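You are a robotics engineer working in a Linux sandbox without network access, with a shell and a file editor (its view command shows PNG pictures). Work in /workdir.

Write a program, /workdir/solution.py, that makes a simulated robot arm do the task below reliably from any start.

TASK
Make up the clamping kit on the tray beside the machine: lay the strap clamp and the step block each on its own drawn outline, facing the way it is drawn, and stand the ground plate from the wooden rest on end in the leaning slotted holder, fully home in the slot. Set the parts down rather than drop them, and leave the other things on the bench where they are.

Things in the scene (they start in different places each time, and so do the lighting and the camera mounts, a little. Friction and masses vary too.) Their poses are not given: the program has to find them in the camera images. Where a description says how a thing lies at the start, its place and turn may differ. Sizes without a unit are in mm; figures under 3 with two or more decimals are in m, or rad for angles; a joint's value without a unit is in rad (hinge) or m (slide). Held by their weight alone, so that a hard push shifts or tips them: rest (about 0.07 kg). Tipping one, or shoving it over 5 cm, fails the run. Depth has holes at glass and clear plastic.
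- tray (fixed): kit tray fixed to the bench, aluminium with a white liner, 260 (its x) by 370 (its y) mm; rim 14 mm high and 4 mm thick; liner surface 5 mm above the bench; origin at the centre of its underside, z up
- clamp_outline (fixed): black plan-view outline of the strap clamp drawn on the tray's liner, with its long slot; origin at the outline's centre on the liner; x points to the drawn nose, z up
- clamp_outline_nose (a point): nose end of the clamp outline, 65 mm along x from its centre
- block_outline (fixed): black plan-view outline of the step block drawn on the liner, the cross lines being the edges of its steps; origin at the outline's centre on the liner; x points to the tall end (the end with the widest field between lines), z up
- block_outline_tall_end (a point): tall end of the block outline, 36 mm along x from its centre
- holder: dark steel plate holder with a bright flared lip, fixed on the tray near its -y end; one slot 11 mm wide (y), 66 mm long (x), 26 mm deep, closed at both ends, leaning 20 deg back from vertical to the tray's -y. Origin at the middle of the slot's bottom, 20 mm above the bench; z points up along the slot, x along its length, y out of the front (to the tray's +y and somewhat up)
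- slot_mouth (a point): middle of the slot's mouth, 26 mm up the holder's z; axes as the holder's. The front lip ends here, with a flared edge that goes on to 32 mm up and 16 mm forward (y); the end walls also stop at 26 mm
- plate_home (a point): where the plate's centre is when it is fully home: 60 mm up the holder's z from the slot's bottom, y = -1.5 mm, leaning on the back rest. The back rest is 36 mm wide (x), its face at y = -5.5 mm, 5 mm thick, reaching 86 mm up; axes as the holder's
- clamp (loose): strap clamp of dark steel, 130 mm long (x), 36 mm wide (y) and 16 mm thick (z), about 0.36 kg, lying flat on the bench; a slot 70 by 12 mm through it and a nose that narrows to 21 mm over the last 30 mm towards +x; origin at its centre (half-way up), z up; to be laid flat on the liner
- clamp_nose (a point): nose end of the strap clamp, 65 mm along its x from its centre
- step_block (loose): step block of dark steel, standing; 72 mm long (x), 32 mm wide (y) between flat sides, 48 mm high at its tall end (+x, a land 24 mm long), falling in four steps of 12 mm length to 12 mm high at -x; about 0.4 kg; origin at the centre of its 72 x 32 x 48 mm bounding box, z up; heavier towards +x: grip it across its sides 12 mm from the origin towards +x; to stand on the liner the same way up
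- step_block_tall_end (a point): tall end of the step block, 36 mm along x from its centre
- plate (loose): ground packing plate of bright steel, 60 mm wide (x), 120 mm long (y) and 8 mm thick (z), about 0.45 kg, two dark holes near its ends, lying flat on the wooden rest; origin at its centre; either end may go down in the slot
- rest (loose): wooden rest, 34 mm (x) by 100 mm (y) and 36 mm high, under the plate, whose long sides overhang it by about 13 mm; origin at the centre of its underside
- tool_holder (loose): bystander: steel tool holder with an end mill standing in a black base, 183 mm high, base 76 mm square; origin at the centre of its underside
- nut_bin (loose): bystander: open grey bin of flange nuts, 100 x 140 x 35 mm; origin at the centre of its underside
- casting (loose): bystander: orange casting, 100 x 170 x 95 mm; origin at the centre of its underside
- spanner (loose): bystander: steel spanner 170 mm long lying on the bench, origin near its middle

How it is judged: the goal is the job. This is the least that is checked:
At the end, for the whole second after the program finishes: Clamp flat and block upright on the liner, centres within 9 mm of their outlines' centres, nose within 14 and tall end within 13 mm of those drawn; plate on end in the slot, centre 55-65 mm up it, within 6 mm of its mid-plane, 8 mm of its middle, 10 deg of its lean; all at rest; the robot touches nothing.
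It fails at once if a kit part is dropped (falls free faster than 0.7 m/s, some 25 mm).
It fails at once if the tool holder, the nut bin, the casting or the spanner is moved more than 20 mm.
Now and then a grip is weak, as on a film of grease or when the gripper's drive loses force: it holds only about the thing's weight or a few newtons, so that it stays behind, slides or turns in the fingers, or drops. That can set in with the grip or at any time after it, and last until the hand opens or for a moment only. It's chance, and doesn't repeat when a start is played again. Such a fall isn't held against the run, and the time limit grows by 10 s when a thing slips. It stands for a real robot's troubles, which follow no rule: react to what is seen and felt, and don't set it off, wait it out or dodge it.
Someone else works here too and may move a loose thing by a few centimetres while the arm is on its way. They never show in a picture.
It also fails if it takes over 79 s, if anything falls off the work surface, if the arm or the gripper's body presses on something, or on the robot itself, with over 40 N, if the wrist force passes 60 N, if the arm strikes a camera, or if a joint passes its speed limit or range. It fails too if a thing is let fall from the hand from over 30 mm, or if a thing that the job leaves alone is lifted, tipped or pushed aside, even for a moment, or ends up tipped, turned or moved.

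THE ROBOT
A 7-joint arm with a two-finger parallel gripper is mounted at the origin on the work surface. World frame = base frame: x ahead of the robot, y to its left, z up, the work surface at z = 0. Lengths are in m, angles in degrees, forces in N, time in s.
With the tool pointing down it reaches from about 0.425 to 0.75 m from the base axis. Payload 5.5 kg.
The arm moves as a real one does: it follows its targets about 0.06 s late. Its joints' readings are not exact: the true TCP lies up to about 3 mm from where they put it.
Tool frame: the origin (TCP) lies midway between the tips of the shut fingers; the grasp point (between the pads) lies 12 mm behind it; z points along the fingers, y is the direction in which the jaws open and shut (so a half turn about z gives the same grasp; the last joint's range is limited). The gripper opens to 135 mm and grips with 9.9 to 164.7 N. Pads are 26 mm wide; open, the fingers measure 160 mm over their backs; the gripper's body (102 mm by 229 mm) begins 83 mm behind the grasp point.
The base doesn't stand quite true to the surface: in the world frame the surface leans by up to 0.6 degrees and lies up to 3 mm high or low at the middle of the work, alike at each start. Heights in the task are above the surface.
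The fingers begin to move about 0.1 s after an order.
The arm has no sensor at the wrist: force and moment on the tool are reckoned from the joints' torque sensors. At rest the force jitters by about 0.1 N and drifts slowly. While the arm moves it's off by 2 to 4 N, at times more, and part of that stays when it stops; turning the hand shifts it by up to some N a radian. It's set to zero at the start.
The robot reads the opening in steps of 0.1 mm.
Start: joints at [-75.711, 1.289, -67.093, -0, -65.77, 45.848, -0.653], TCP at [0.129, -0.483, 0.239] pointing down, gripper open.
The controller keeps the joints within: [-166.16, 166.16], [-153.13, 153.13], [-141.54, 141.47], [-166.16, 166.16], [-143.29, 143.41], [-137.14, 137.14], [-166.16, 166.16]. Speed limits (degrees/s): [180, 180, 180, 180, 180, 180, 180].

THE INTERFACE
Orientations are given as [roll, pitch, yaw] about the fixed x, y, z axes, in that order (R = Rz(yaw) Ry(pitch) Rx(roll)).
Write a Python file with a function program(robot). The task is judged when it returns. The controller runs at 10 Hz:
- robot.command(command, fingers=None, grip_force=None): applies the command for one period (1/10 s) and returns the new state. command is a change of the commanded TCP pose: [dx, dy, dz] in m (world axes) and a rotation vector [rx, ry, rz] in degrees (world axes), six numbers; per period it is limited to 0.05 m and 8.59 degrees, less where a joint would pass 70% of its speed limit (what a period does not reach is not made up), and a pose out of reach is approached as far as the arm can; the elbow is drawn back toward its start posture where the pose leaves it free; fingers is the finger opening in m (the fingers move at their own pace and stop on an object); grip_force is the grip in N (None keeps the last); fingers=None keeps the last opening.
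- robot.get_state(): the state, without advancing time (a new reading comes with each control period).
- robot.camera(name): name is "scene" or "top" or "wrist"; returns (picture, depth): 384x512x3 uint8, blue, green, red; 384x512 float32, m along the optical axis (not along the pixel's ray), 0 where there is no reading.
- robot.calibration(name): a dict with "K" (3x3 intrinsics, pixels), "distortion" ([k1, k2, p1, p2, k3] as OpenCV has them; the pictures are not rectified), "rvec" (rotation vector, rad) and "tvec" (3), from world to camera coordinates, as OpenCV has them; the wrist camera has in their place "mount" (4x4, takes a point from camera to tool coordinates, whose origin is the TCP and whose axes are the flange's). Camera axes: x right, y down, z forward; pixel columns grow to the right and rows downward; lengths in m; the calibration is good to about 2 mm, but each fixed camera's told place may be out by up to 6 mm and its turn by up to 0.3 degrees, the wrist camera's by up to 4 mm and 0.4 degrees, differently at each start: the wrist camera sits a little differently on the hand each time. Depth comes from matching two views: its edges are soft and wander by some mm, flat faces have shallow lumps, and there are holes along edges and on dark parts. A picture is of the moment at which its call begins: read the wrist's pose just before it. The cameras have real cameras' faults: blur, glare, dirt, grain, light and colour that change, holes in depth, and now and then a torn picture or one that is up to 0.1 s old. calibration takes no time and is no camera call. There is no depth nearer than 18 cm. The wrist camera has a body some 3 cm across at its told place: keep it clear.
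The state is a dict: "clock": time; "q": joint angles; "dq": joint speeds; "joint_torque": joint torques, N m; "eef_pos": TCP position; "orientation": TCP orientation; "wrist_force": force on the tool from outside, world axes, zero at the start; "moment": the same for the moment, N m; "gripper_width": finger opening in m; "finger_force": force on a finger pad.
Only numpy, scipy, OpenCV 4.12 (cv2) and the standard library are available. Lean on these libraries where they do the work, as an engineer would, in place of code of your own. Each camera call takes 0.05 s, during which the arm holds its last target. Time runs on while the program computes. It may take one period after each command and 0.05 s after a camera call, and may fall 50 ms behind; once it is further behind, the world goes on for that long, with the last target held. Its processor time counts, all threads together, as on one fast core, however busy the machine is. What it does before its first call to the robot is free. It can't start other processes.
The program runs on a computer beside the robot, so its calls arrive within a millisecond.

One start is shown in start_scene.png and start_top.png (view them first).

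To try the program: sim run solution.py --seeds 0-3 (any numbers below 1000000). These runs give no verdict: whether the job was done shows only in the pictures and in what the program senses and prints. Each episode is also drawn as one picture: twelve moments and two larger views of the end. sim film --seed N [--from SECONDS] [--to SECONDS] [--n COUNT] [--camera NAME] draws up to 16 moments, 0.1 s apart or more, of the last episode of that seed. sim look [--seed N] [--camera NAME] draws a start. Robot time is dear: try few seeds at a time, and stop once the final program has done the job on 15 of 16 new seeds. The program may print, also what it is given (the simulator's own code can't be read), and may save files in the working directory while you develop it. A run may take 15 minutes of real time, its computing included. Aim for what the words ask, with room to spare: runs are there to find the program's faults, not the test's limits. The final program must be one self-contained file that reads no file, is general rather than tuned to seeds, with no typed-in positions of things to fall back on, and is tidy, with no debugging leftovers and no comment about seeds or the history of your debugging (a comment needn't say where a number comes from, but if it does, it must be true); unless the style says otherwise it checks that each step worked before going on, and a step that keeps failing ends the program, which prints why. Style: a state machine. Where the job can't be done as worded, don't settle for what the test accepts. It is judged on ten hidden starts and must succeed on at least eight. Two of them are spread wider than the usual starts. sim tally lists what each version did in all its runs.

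View /workdir/start_scene.png

View /workdir/start_top.png

```bash
cd /workdir; ls -la; sim --help; nproc; python3 -c "import numpy, scipy, cv2; print(numpy.__version__, scipy.__version__, cv2.__version__)"
```

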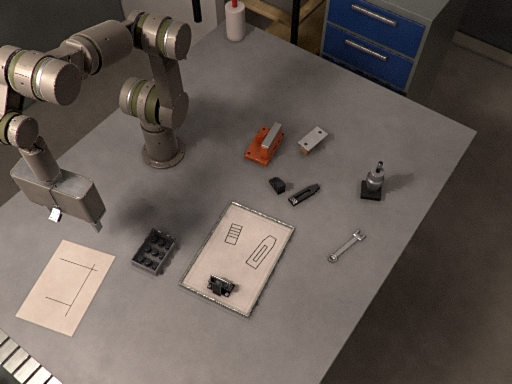

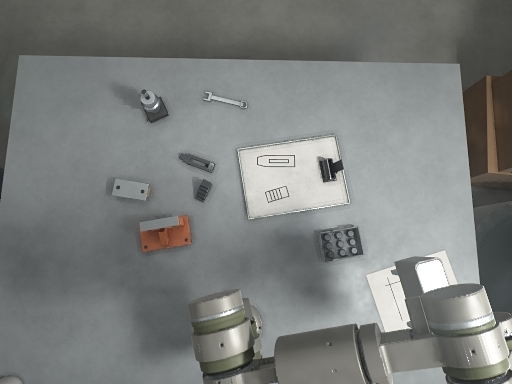

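```text
total 524
drwxr-xr-x  3 agent agent   4096 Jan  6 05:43 .
drwxr-xr-x 23 root  root    4096 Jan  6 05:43 ..
drwxr-xr-x  2 agent agent   4096 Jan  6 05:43 pics
-rw-r--r--  1 agent agent 305643 Jan  1  1970 start_scene.png
-rw-r--r--  1 agent agent 215095 Jan  1  1970 start_top.png
usage: sim [-h] {run,look,film,tally} ...

positional arguments:
  {run,look,film,tally}

options:
  -h, --help            show this help message and exit
4
2.3.5 1.16.1 4.12.0
```

```bash
cd /workdir; for c in run look film tally; do sim $c --help; done; ls pics; sim tally; for s in 0 1 2 3 4 5; do sim look --seed $s --camera top; done
```

```text
usage: sim run [-h] [--seeds SEEDS] [--film] program

positional arguments:
  program

options:
  -h, --help     show this help message and exit
  --seeds SEEDS
  --film
usage: sim look [-h] [--seed SEED] [--camera CAMERA]

options:
  -h, --help       show this help message and exit
  --seed SEED
  --camera CAMERA
usage: sim film [-h] [--seed SEED] [--from START] [--to STOP] [--n N]
                [--camera CAMERA]

options:
  -h, --help       show this help message and exit
  --seed SEED
  --from START
  --to STOP
  --n N
  --camera CAMERA
usage: sim tally [-h] [program]

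positional arguments:
  program

options:
  -h, --help  show this help message and exit
no runs yet
picture: /workdir/pics/look_1.png
picture: /workdir/pics/look_2.png
picture: /workdir/pics/look_3.png
picture: /workdir/pics/look_4.png
picture: /workdir/pics/look_5.png
picture: /workdir/pics/look_6.png
```

```bash
cd /workdir; python3 -c "
import cv2,numpy as np
im=[cv2.imread(f'pics/look_{i}.png') for i in range(1,7)]
print(im[0].shape)
cv2.imwrite('m.png',np.vstack([np.hstack(im[:3]),np.hstack(im[3:])]))"
```

View /workdir/m.png

```text
(384, 512, 3)
```

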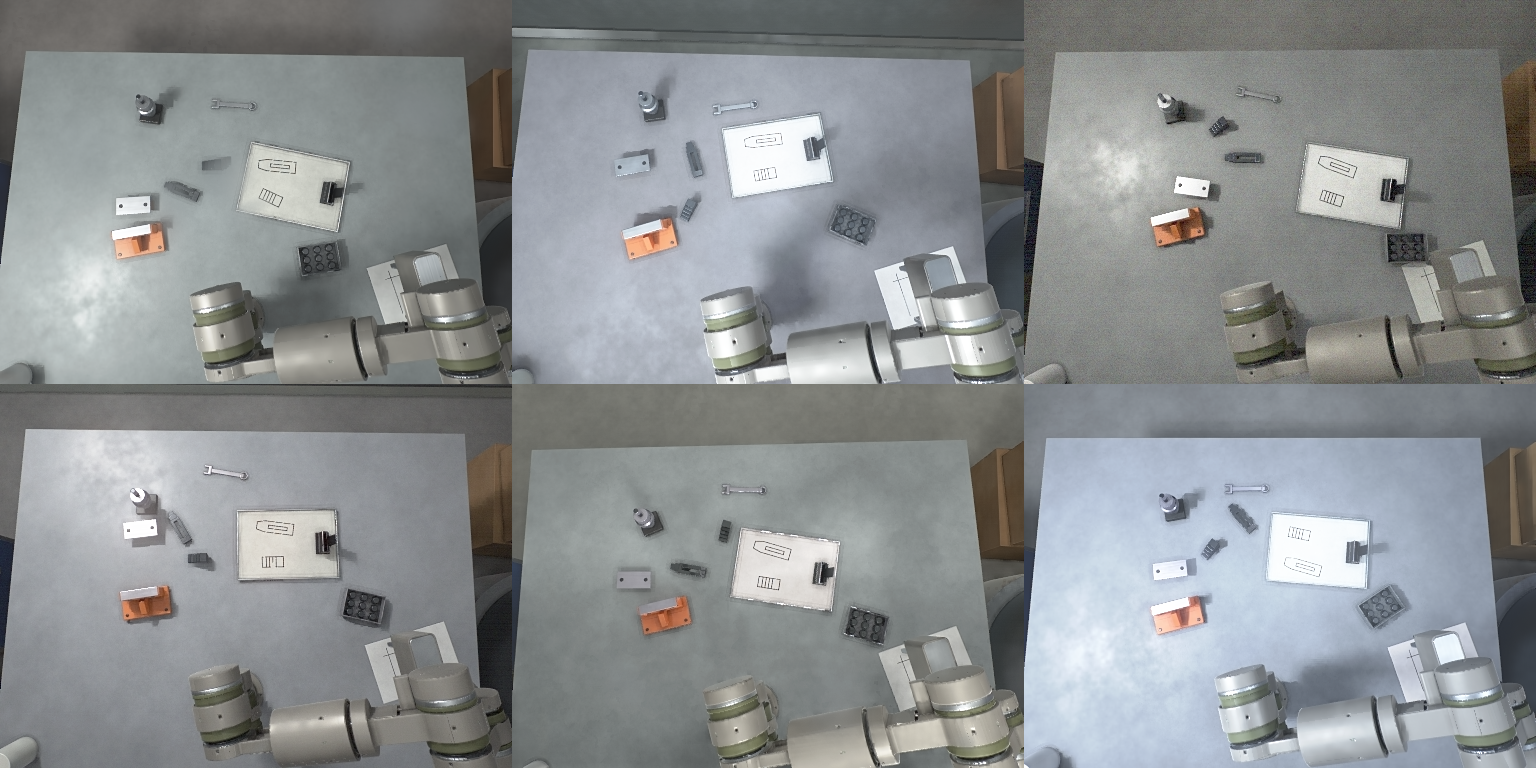

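```bash
cd /workdir; mkdir -p data; cat > probe.py <<'E'
import numpy as np, pickle, cv2, glob
from scipy.spatial.transform import Rotation as Rot
def program(robot):
    log=[];shots=[]
    s=robot.get_state(); print(s)
    cal={n:robot.calibration(n) for n in('scene','top','wrist')}; print(cal)
    def shot(n):
        s=robot.get_state(); im,d=robot.camera(n); shots.append((n,s,im,d))
    for n in ('top','top','top','scene','scene','wrist'): shot(n)
    cp=np.array(s['eef_pos']); cR=Rot.from_euler('xyz',s['orientation'],degrees=True)
    def go(p,R,v=0.03,w=6):
        nonlocal cp,cR
        p=np.array(p); rv=(R*cR.inv()).as_rotvec(degrees=True)
        n=int(max(np.linalg.norm(p-cp)/v,np.linalg.norm(rv)/w))+1
        for i in range(n): log.append(robot.command(list((p-cp)/n)+list(rv/n)))
        for i in range(5): log.append(robot.command([0]*6))
        cp,cR=p,R
        print(log[-1]['clock'],p,np.round(log[-1]['eef_pos'],4),np.round(log[-1]['orientation'],1),np.round(log[-1]['q'],1),np.round(log[-1]['wrist_force'],1))
    R0=cR
    Z=lambda a:Rot.from_euler('z',a,degrees=True)
    go([0.4,-0.35,0.3],Z(30)*R0); shot('wrist')
    go([0.55,-0.1,0.3],Z(60)*R0); shot('wrist')
    go([0.55,-0.1,0.2],Z(75)*R0); shot('wrist')
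    go([0.55,0.1,0.25],Z(75)*R0); shot('wrist')
    go([0.5,0.3,0.25],Z(100)*R0); shot('wrist')
    go([0.5,0.3,0.25],Z(160)*R0); shot('wrist')
    go([0.5,0.0,0.3],Rot.from_euler('x',40,degrees=True)*Z(75)*R0); shot('wrist')
    go([0.5,0.0,0.3],Rot.from_euler('x',-40,degrees=True)*Z(75)*R0); shot('wrist')
    go([0.6,0.0,0.3],Rot.from_euler('y',-30,degrees=True)*Z(20)*R0); shot('wrist')
    for f in (0.05,0.0,0.135):
        for i in range(14):
            s=robot.command([0]*6,fingers=f,grip_force=40); print(round(s['gripper_width'],4),round(s['finger_force'],1),end=' | ')
        print()
    pickle.dump((cal,shots,log),open(f'/workdir/data/probe{len(glob.glob("/workdir/data/probe*"))}.pkl','wb'))
E
sim run probe.py --seeds 0
```

```text
seed 0: ran (20.05 s)
  peaks (forces smoothed over 0.04 s; joint_speed as a share of its limit): {'wrist_N': 5.44, 'joint_speed': 0.36}
  printed:
    {'clock': 0.0, 'q': array([-7.57119305e+01,  1.31598785e+00, -6.71241889e+01,  4.50774464e-03,
           -6.57838834e+01,  4.58450844e+01, -6.51083286e-01]), 'dq': array([-0.06138388, -0.02589427, -0.02605665,  0.00554853, -0.00147496,
            0.07125356,  0.00838676]), 'joint_torque': array([ 2.29536733e-01, -4.06269274e+01,  3.97185558e+01, -2.12734899e+00,
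            4.01312682e+00,  2.85999237e-02,  8.21882536e-03]), 'eef_pos': array([ 0.12886341, -0.4827734 ,  0.23798402]), 'orientation': array([ 1.79995022e+02, -6.90923554e-02,  1.04940815e+02]), 'wrist_force': array([0., 0., 0.]), 'moment': array([-0.00351853, -0.00227591, -0.00529242]), 'finger_force': 0.0, 'gripper_width': 0.135219}
    {'scene': {'K': array([[487.04      ,   0.        , 261.47333333],
           [  0.        , 487.04      , 204.72666667],
           [  0.        ,   0.        ,   1.        ]]), 'distortion': array([-0.0193,  0.    ,  0.    ,  0.    ,  0.    ]), 'rvec': array([ 2.4691849 ,  0.7948604 , -0.23570379]), 'tvec': array([-0.36976492, -0.2305364 ,  1.94950947])}, 'top': {'K': array([[395.352,   0.   , 253.036],
           [  0.   , 395.352, 173.66 ],
           [  0.   ,   0.   ,   1.   ]]), 'distortion': array([0., 0., 0., 0., 0.]), 'rvec': array([ 2.15187834, -2.12725771,  0.18006215]), 'tvec': array([-0.04754817,  0.49982032,  1.3736918 ])}, 'wrist': {'K': array([[394.952,   0.   , 253.036],
           [  0.   , 394.952, 173.66 ],
           [  0.   ,   0.   ,   1.   ]]), 'distortion': array([0., 0., 0., 0., 0.]), 'mount': array([[-1.32354532e-03, -9.66189551e-01, -2.57829400e-01,
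             7.98624361e-02],
           [ 9.99999047e-01, -1.37984835e-03,  3.74317200e-05,
            -1.34230642e-02],
           [-3.91931608e-04, -2.57829104e-01,  9.66190457e-01,
            -1.95243913e-01],
           [ 0.00000000e+00,  0.00000000e+00,  0.00000000e+00,
             1.00000000e+00]])}}
    1.9 [ 0.4  -0.35  0.3 ] [ 0.3994 -0.3507  0.3004] [180.    0.  134.9] [-41.9   8.3 -53.1   0.  -62.7  55.8   3.2] [-2.2  0.8 -1.1]
    3.45 [ 0.55 -0.1   0.3 ] [ 0.5501 -0.0994  0.3003] [-180.   -0.  165.] [-10.8  12.8 -48.8   0.  -60.   58.5   4.2] [-4.4 -1.1 -1.4]
    4.4 [ 0.55 -0.1   0.2 ] [ 0.5504 -0.0998  0.2009] [180.  -0. 180.] [-10.9   9.9 -63.2   0.  -60.6  46.2 -10.8] [-6.7 -1.6 -0.9]
    5.65 [0.55 0.1  0.25] [0.55   0.099  0.2504] [180.    0.  179.9] [  9.6  10.9 -56.5   0.  -60.8  51.8   9.7] [-6.8 -3.4 -0.1]
    6.9 [0.5  0.3  0.25] [0.4995 0.3007 0.2504] [ 180.   -0. -155.] [ 30.5  14.9 -52.5   0.  -58.6  54.1   5.5] [-6.9 -4.3 -0. ]
    8.45 [0.5  0.3  0.25] [0.5002 0.3002 0.2505] [-180.     0.   -95.1] [ 30.4  14.9 -52.5   0.  -58.5  54.2 -54.5] [-3.8 -8.9  0.1]
    10.6 [0.5 0.  0.3] [ 0.4989 -0.0014  0.301 ] [ 1.4e+02 -1.0e-01  1.8e+02] [-37.1  12.3 -61.4  39.2 -64.8  61.2 -18.9] [-4.9 -2.3  1.4]
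    12.55 [0.5 0.  0.3] [4.996e-01 4.000e-04 2.983e-01] [-140.1   -0.2 -180. ] [ 35.   13.6 -62.4 -38.7 -64.9  58.1  18.7] [-5.6 -2.8 -2. ]
    14.5 [0.6 0.  0.3] [ 0.5993 -0.001   0.2999] [154.9  16.7 121.3] [ -1.  -19.1 -85.4   0.4 -62.5  21.4  54.1] [-3.   0.7 -0.8]
    0.1352 0.0 | 0.1226 0.0 | 0.1034 0.0 | 0.0833 0.0 | 0.0632 0.0 | 0.0516 0.0 | 0.0503 0.0 | 0.05 0.0 | 0.05 0.0 | 0.05 0.0 | 0.05 0.0 | 0.05 0.0 | 0.05 0.0 | 0.05 0.0 | 
    0.05 0.0 | 0.0375 0.0 | 0.0182 0.0 | 0.0029 0.0 | 0.0004 0.0 | 0.0004 0.0 | 0.0004 0.0 | 0.0004 0.0 | 0.0004 0.0 | 0.0004 0.0 | 0.0004 0.0 | 0.0004 0.0 | 0.0004 0.0 | 0.0004 0.0 | 
    0.0004 0.0 | 0.013 0.0 | 0.0322 0.0 | 0.0523 0.0 | 0.0725 0.0 | 0.0927 0.0 | 0.1129 0.0 | 0.1307 0.0 | 0.1345 0.0 | 0.1349 0.0 | 0.1349 0.0 | 0.1349 0.0 | 0.1349 0.0 | 0.1349 0.0 | 
seed 0 drawn, picture: /workdir/pics/film_1_0.png
1 run
```

```bash
cd /workdir; cat > v.py <<'E'
import pickle,cv2,numpy as np
cal,shots,log=pickle.load(open('data/probe0.pkl','rb'))
def dv(d,lo=None,hi=None):
    v=d[d>0]; lo,hi=np.percentile(v,[2,98]) if lo is None else (lo,hi)
    c=cv2.applyColorMap(np.clip((d-lo)/(hi-lo)*255,0,255).astype(np.uint8),cv2.COLORMAP_TURBO); c[d==0]=0; return c
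w=[s for s in shots if s[0]=='wrist'][2:8]
cv2.imwrite('m.png',np.vstack([np.hstack([s[2] for s in w[:3]]),np.hstack([dv(s[3]) for s in w[:3]]),np.hstack([s[2] for s in w[3:]]),np.hstack([dv(s[3]) for s in w[3:]])]))
E
python3 v.py
```

View /workdir/m.png

View /workdir/pics/film_1_0.png

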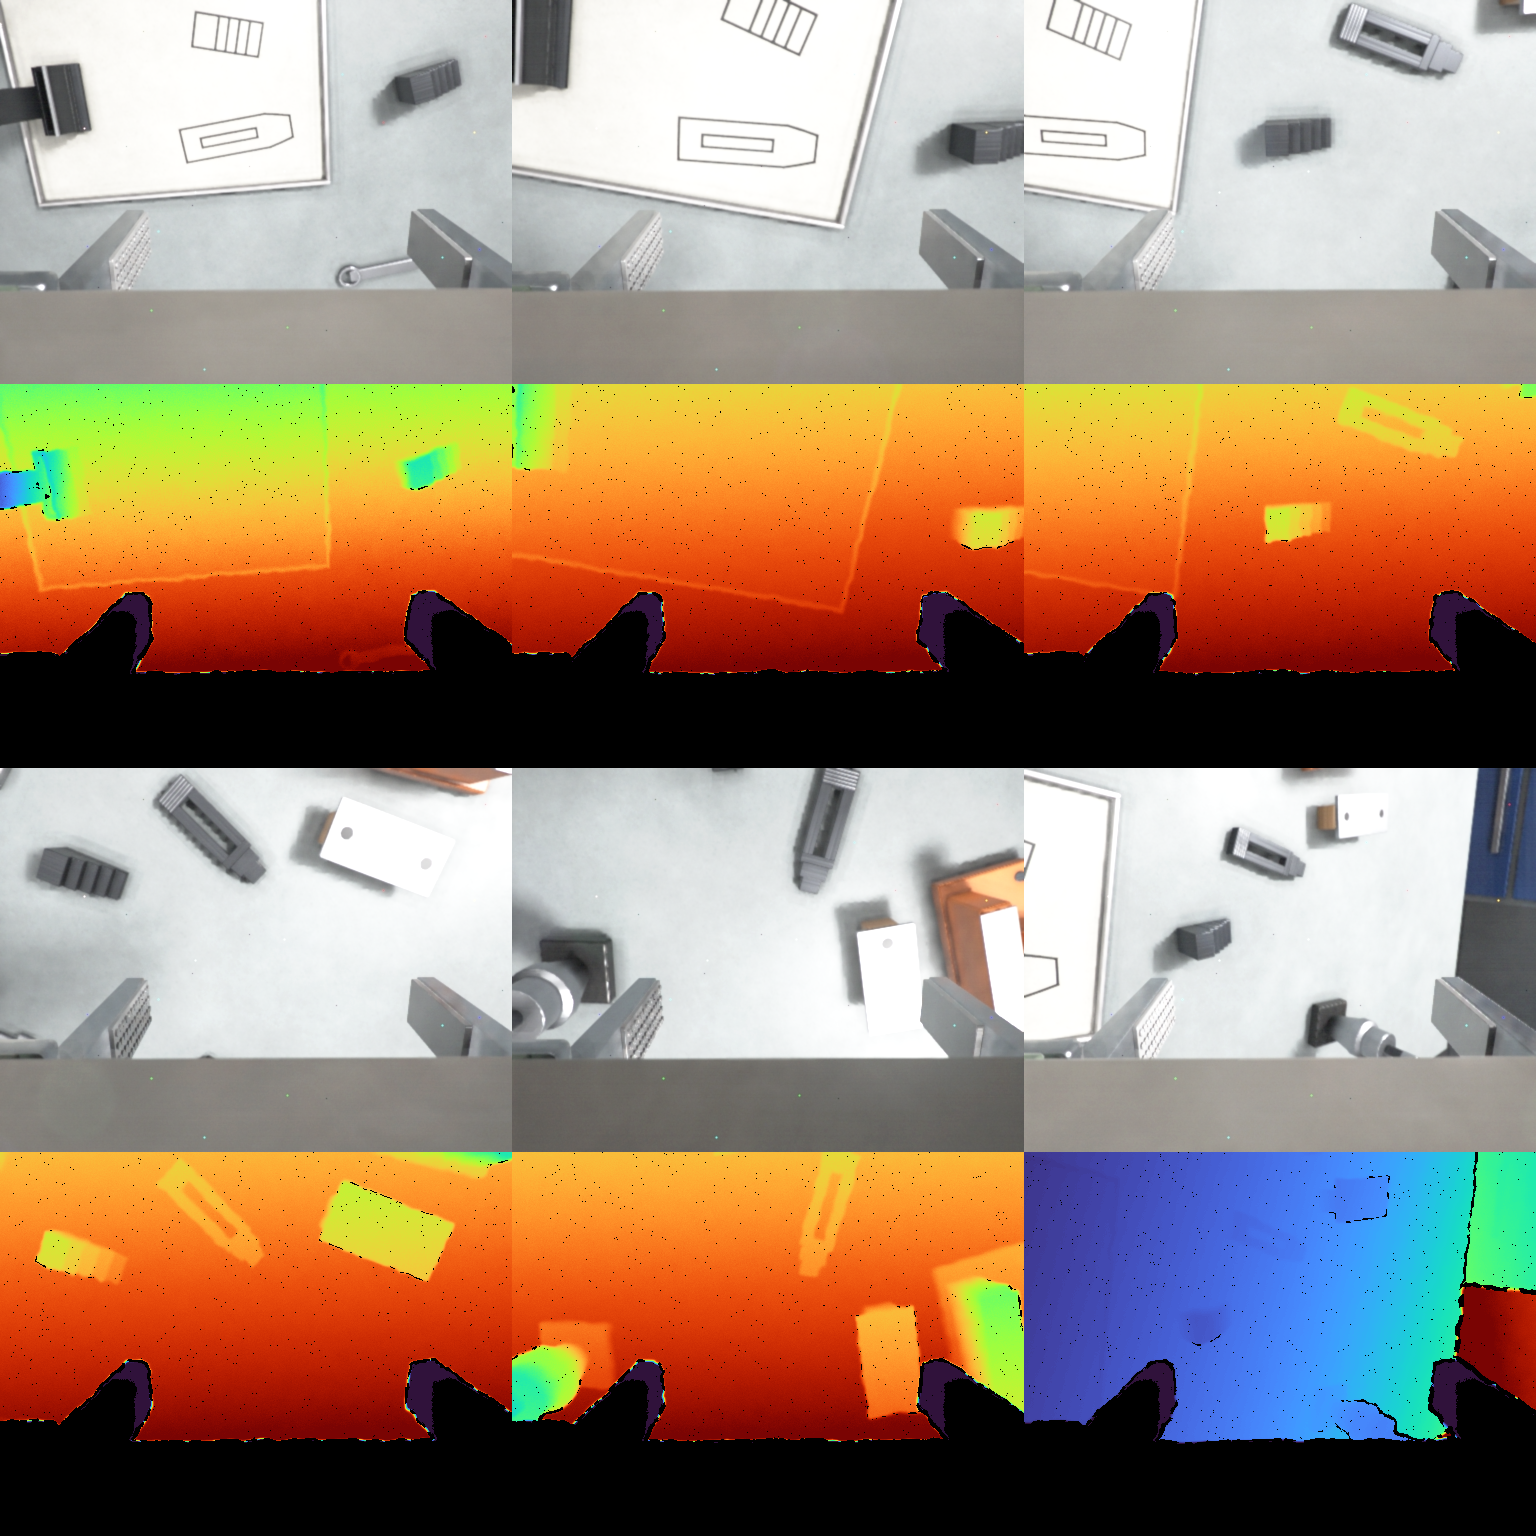

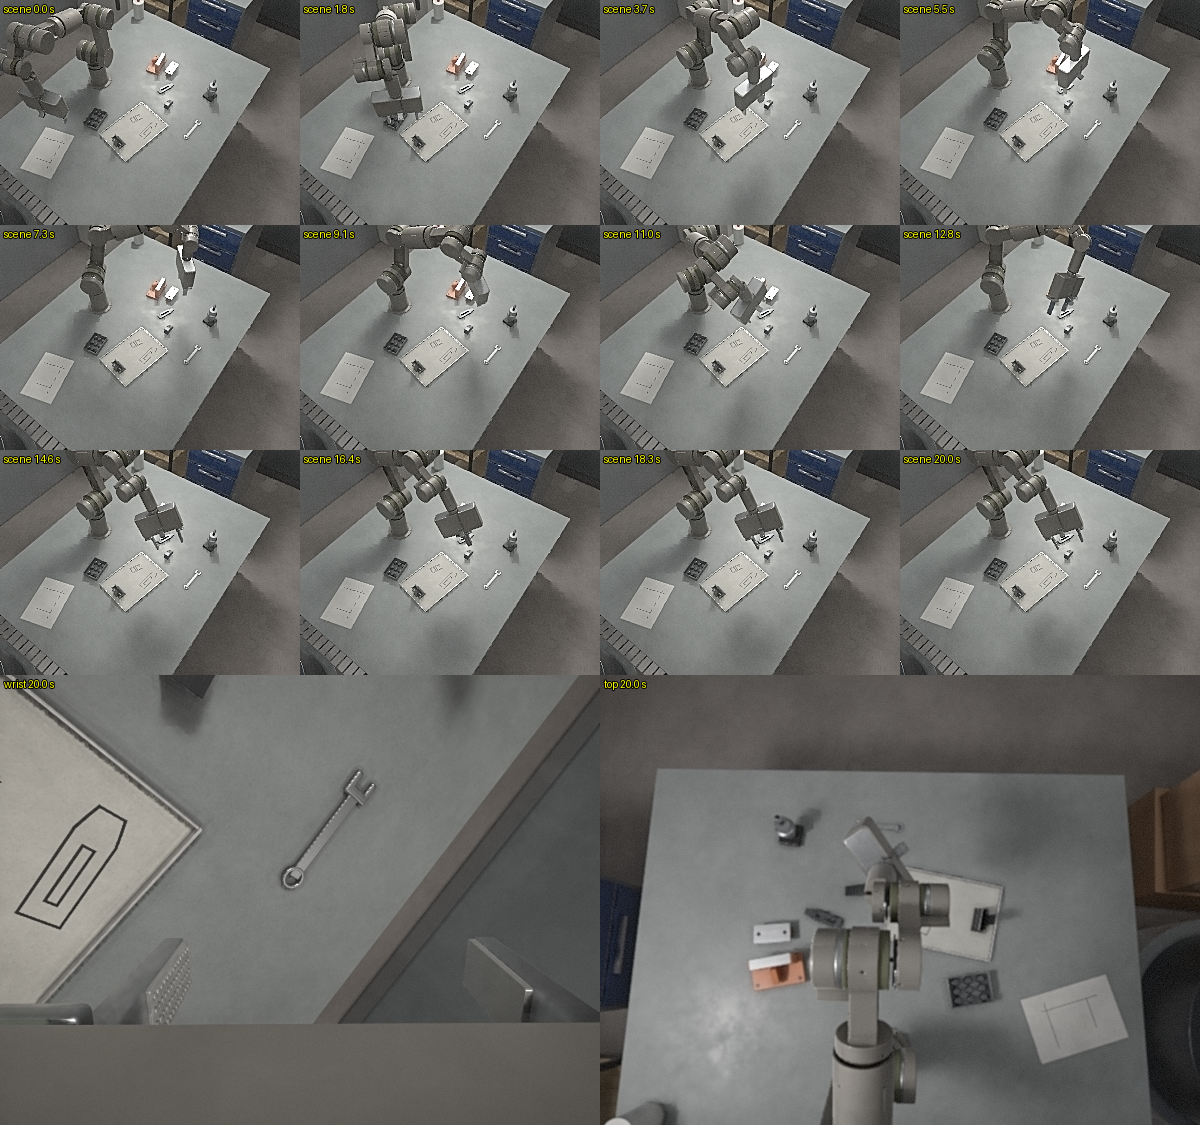

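```bash
cd /workdir; cat > kin.py <<'E'
import pickle,numpy as np
from scipy.spatial.transform import Rotation as Rot
from scipy.optimize import least_squares
import itertools
cal,shots,log=pickle.load(open('data/probe0.pkl','rb'))
Q=np.radians([s['q'] for s in log]);P=np.array([s['eef_pos'] for s in log]);R=Rot.from_euler('xyz',[s['orientation'] for s in log],degrees=True)
best=[]
for a4 in ([1,0,0],[-1,0,0],[0,0,1],[0,0,-1]):
  for a7 in ([1,0,0],[-1,0,0],[0,0,1],[0,0,-1]):
    for sg in (1,-1):
      ax=np.array([[0,0,1],[0,sg,0],[0,-sg,0],a4,[0,-sg,0],[0,sg,0],a7],float)
      r=Rot.identity(len(Q));rs=[]
      for i in range(7): r=r*Rot.from_rotvec(Q[:,i:i+1]*ax[i]); rs.append(r.as_matrix())
      off=r.inv()*R; e=(off*off.mean().inv()).magnitude().max()
      best.append((e,ax,rs,off.mean()))
best.sort(key=lambda b:b[0]); e,ax,rs,off=best[0]; print([b[0] for b in best[:3]],ax,off.as_matrix().round(3))
A=np.concatenate([np.tile(np.eye(3),(len(Q),1,1))]+rs,axis=2).reshape(-1,24)
x=np.linalg.lstsq(A,P.ravel(),rcond=1e-4)[0]; print(x.reshape(-1,3).round(4),np.abs(A@x-P.ravel()).max())
E
python3 kin.py
cat > v.py <<'E'
import pickle,cv2,numpy as np
from scipy.spatial.transform import Rotation as Rot
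cal,shots,log=pickle.load(open('data/probe0.pkl','rb'))
def cloud(n,s,d):
    c=cal[n];K=c['K'];v,u=np.mgrid[:384,:512]
    xy=cv2.undistortPoints(np.stack([u,v],-1).reshape(-1,1,2).astype(float),K,c['distortion']).reshape(384,512,2)
    p=np.dstack([xy,np.ones((384,512))])*d[...,None]
    if n=='wrist':
        T=np.eye(4);T[:3,:3]=Rot.from_euler('xyz',s['orientation'],degrees=True).as_matrix();T[:3,3]=s['eef_pos'];T=T@c['mount']
        return p@T[:3,:3].T+T[:3,3]
    R=cv2.Rodrigues(c['rvec'])[0]; return (p-c['tvec'])@R
def dv(z,d,lo,hi):
    c=cv2.applyColorMap(np.clip((z-lo)/(hi-lo)*255,0,255).astype(np.uint8),cv2.COLORMAP_TURBO); c[d==0]=0; return c
o=[]
for i in (0,3,7,10):
    n,s,im,d=shots[i];p=cloud(n,s,d);o.append(cv2.resize(dv(p[...,2],d,-.015,.05),None,fx=1.6,fy=1.6,interpolation=0))
    m=(d>0)&(abs(p[...,2])<.012);q=p[m];A=np.c_[q[:,0]-.5,q[:,1],np.ones(len(q))];c=np.linalg.lstsq(A,q[:,2],rcond=None)[0];print(n,c,np.std(A@c-q[:,2]))
cv2.imwrite('m.png',np.vstack([np.hstack(o[:2]),np.hstack(o[2:])]))
E
python3 v.py
```

View /workdir/m.png

```text
[np.float64(1.0769474716656251e-15), np.float64(0.8953066308852188), np.float64(0.9562171437831728)] [[ 0.  0.  1.]
 [ 0.  1.  0.]
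 [ 0. -1.  0.]
 [ 0.  0.  1.]
 [ 0. -1.  0.]
 [ 0.  1.  0.]
 [ 0.  0.  1.]] [[ 1.  0.  0.]
 [-0.  1.  0.]
 [ 0. -0.  1.]]
[[ 0.      0.      0.1393]
 [ 0.      0.0071  0.1393]
 [-0.      0.0071  0.3138]
 [-0.      0.0071  0.2123]
 [ 0.     -0.0052  0.2123]
 [ 0.     -0.0052  0.1367]
 [-0.     -0.0052  0.2075]
 [-0.     -0.      0.2075]] 7.216449660063518e-16
top [-0.00553048 -0.00547944  0.00291658] 0.00408861975443024
scene [-0.00131994 -0.0021046   0.00796911] 0.003490384170714312
wrist [-0.01261707 -0.01659055  0.00536793] 0.0021699121647931435
wrist [ 0.00239847 -0.00999555  0.00531438] 0.001226592269132305
```

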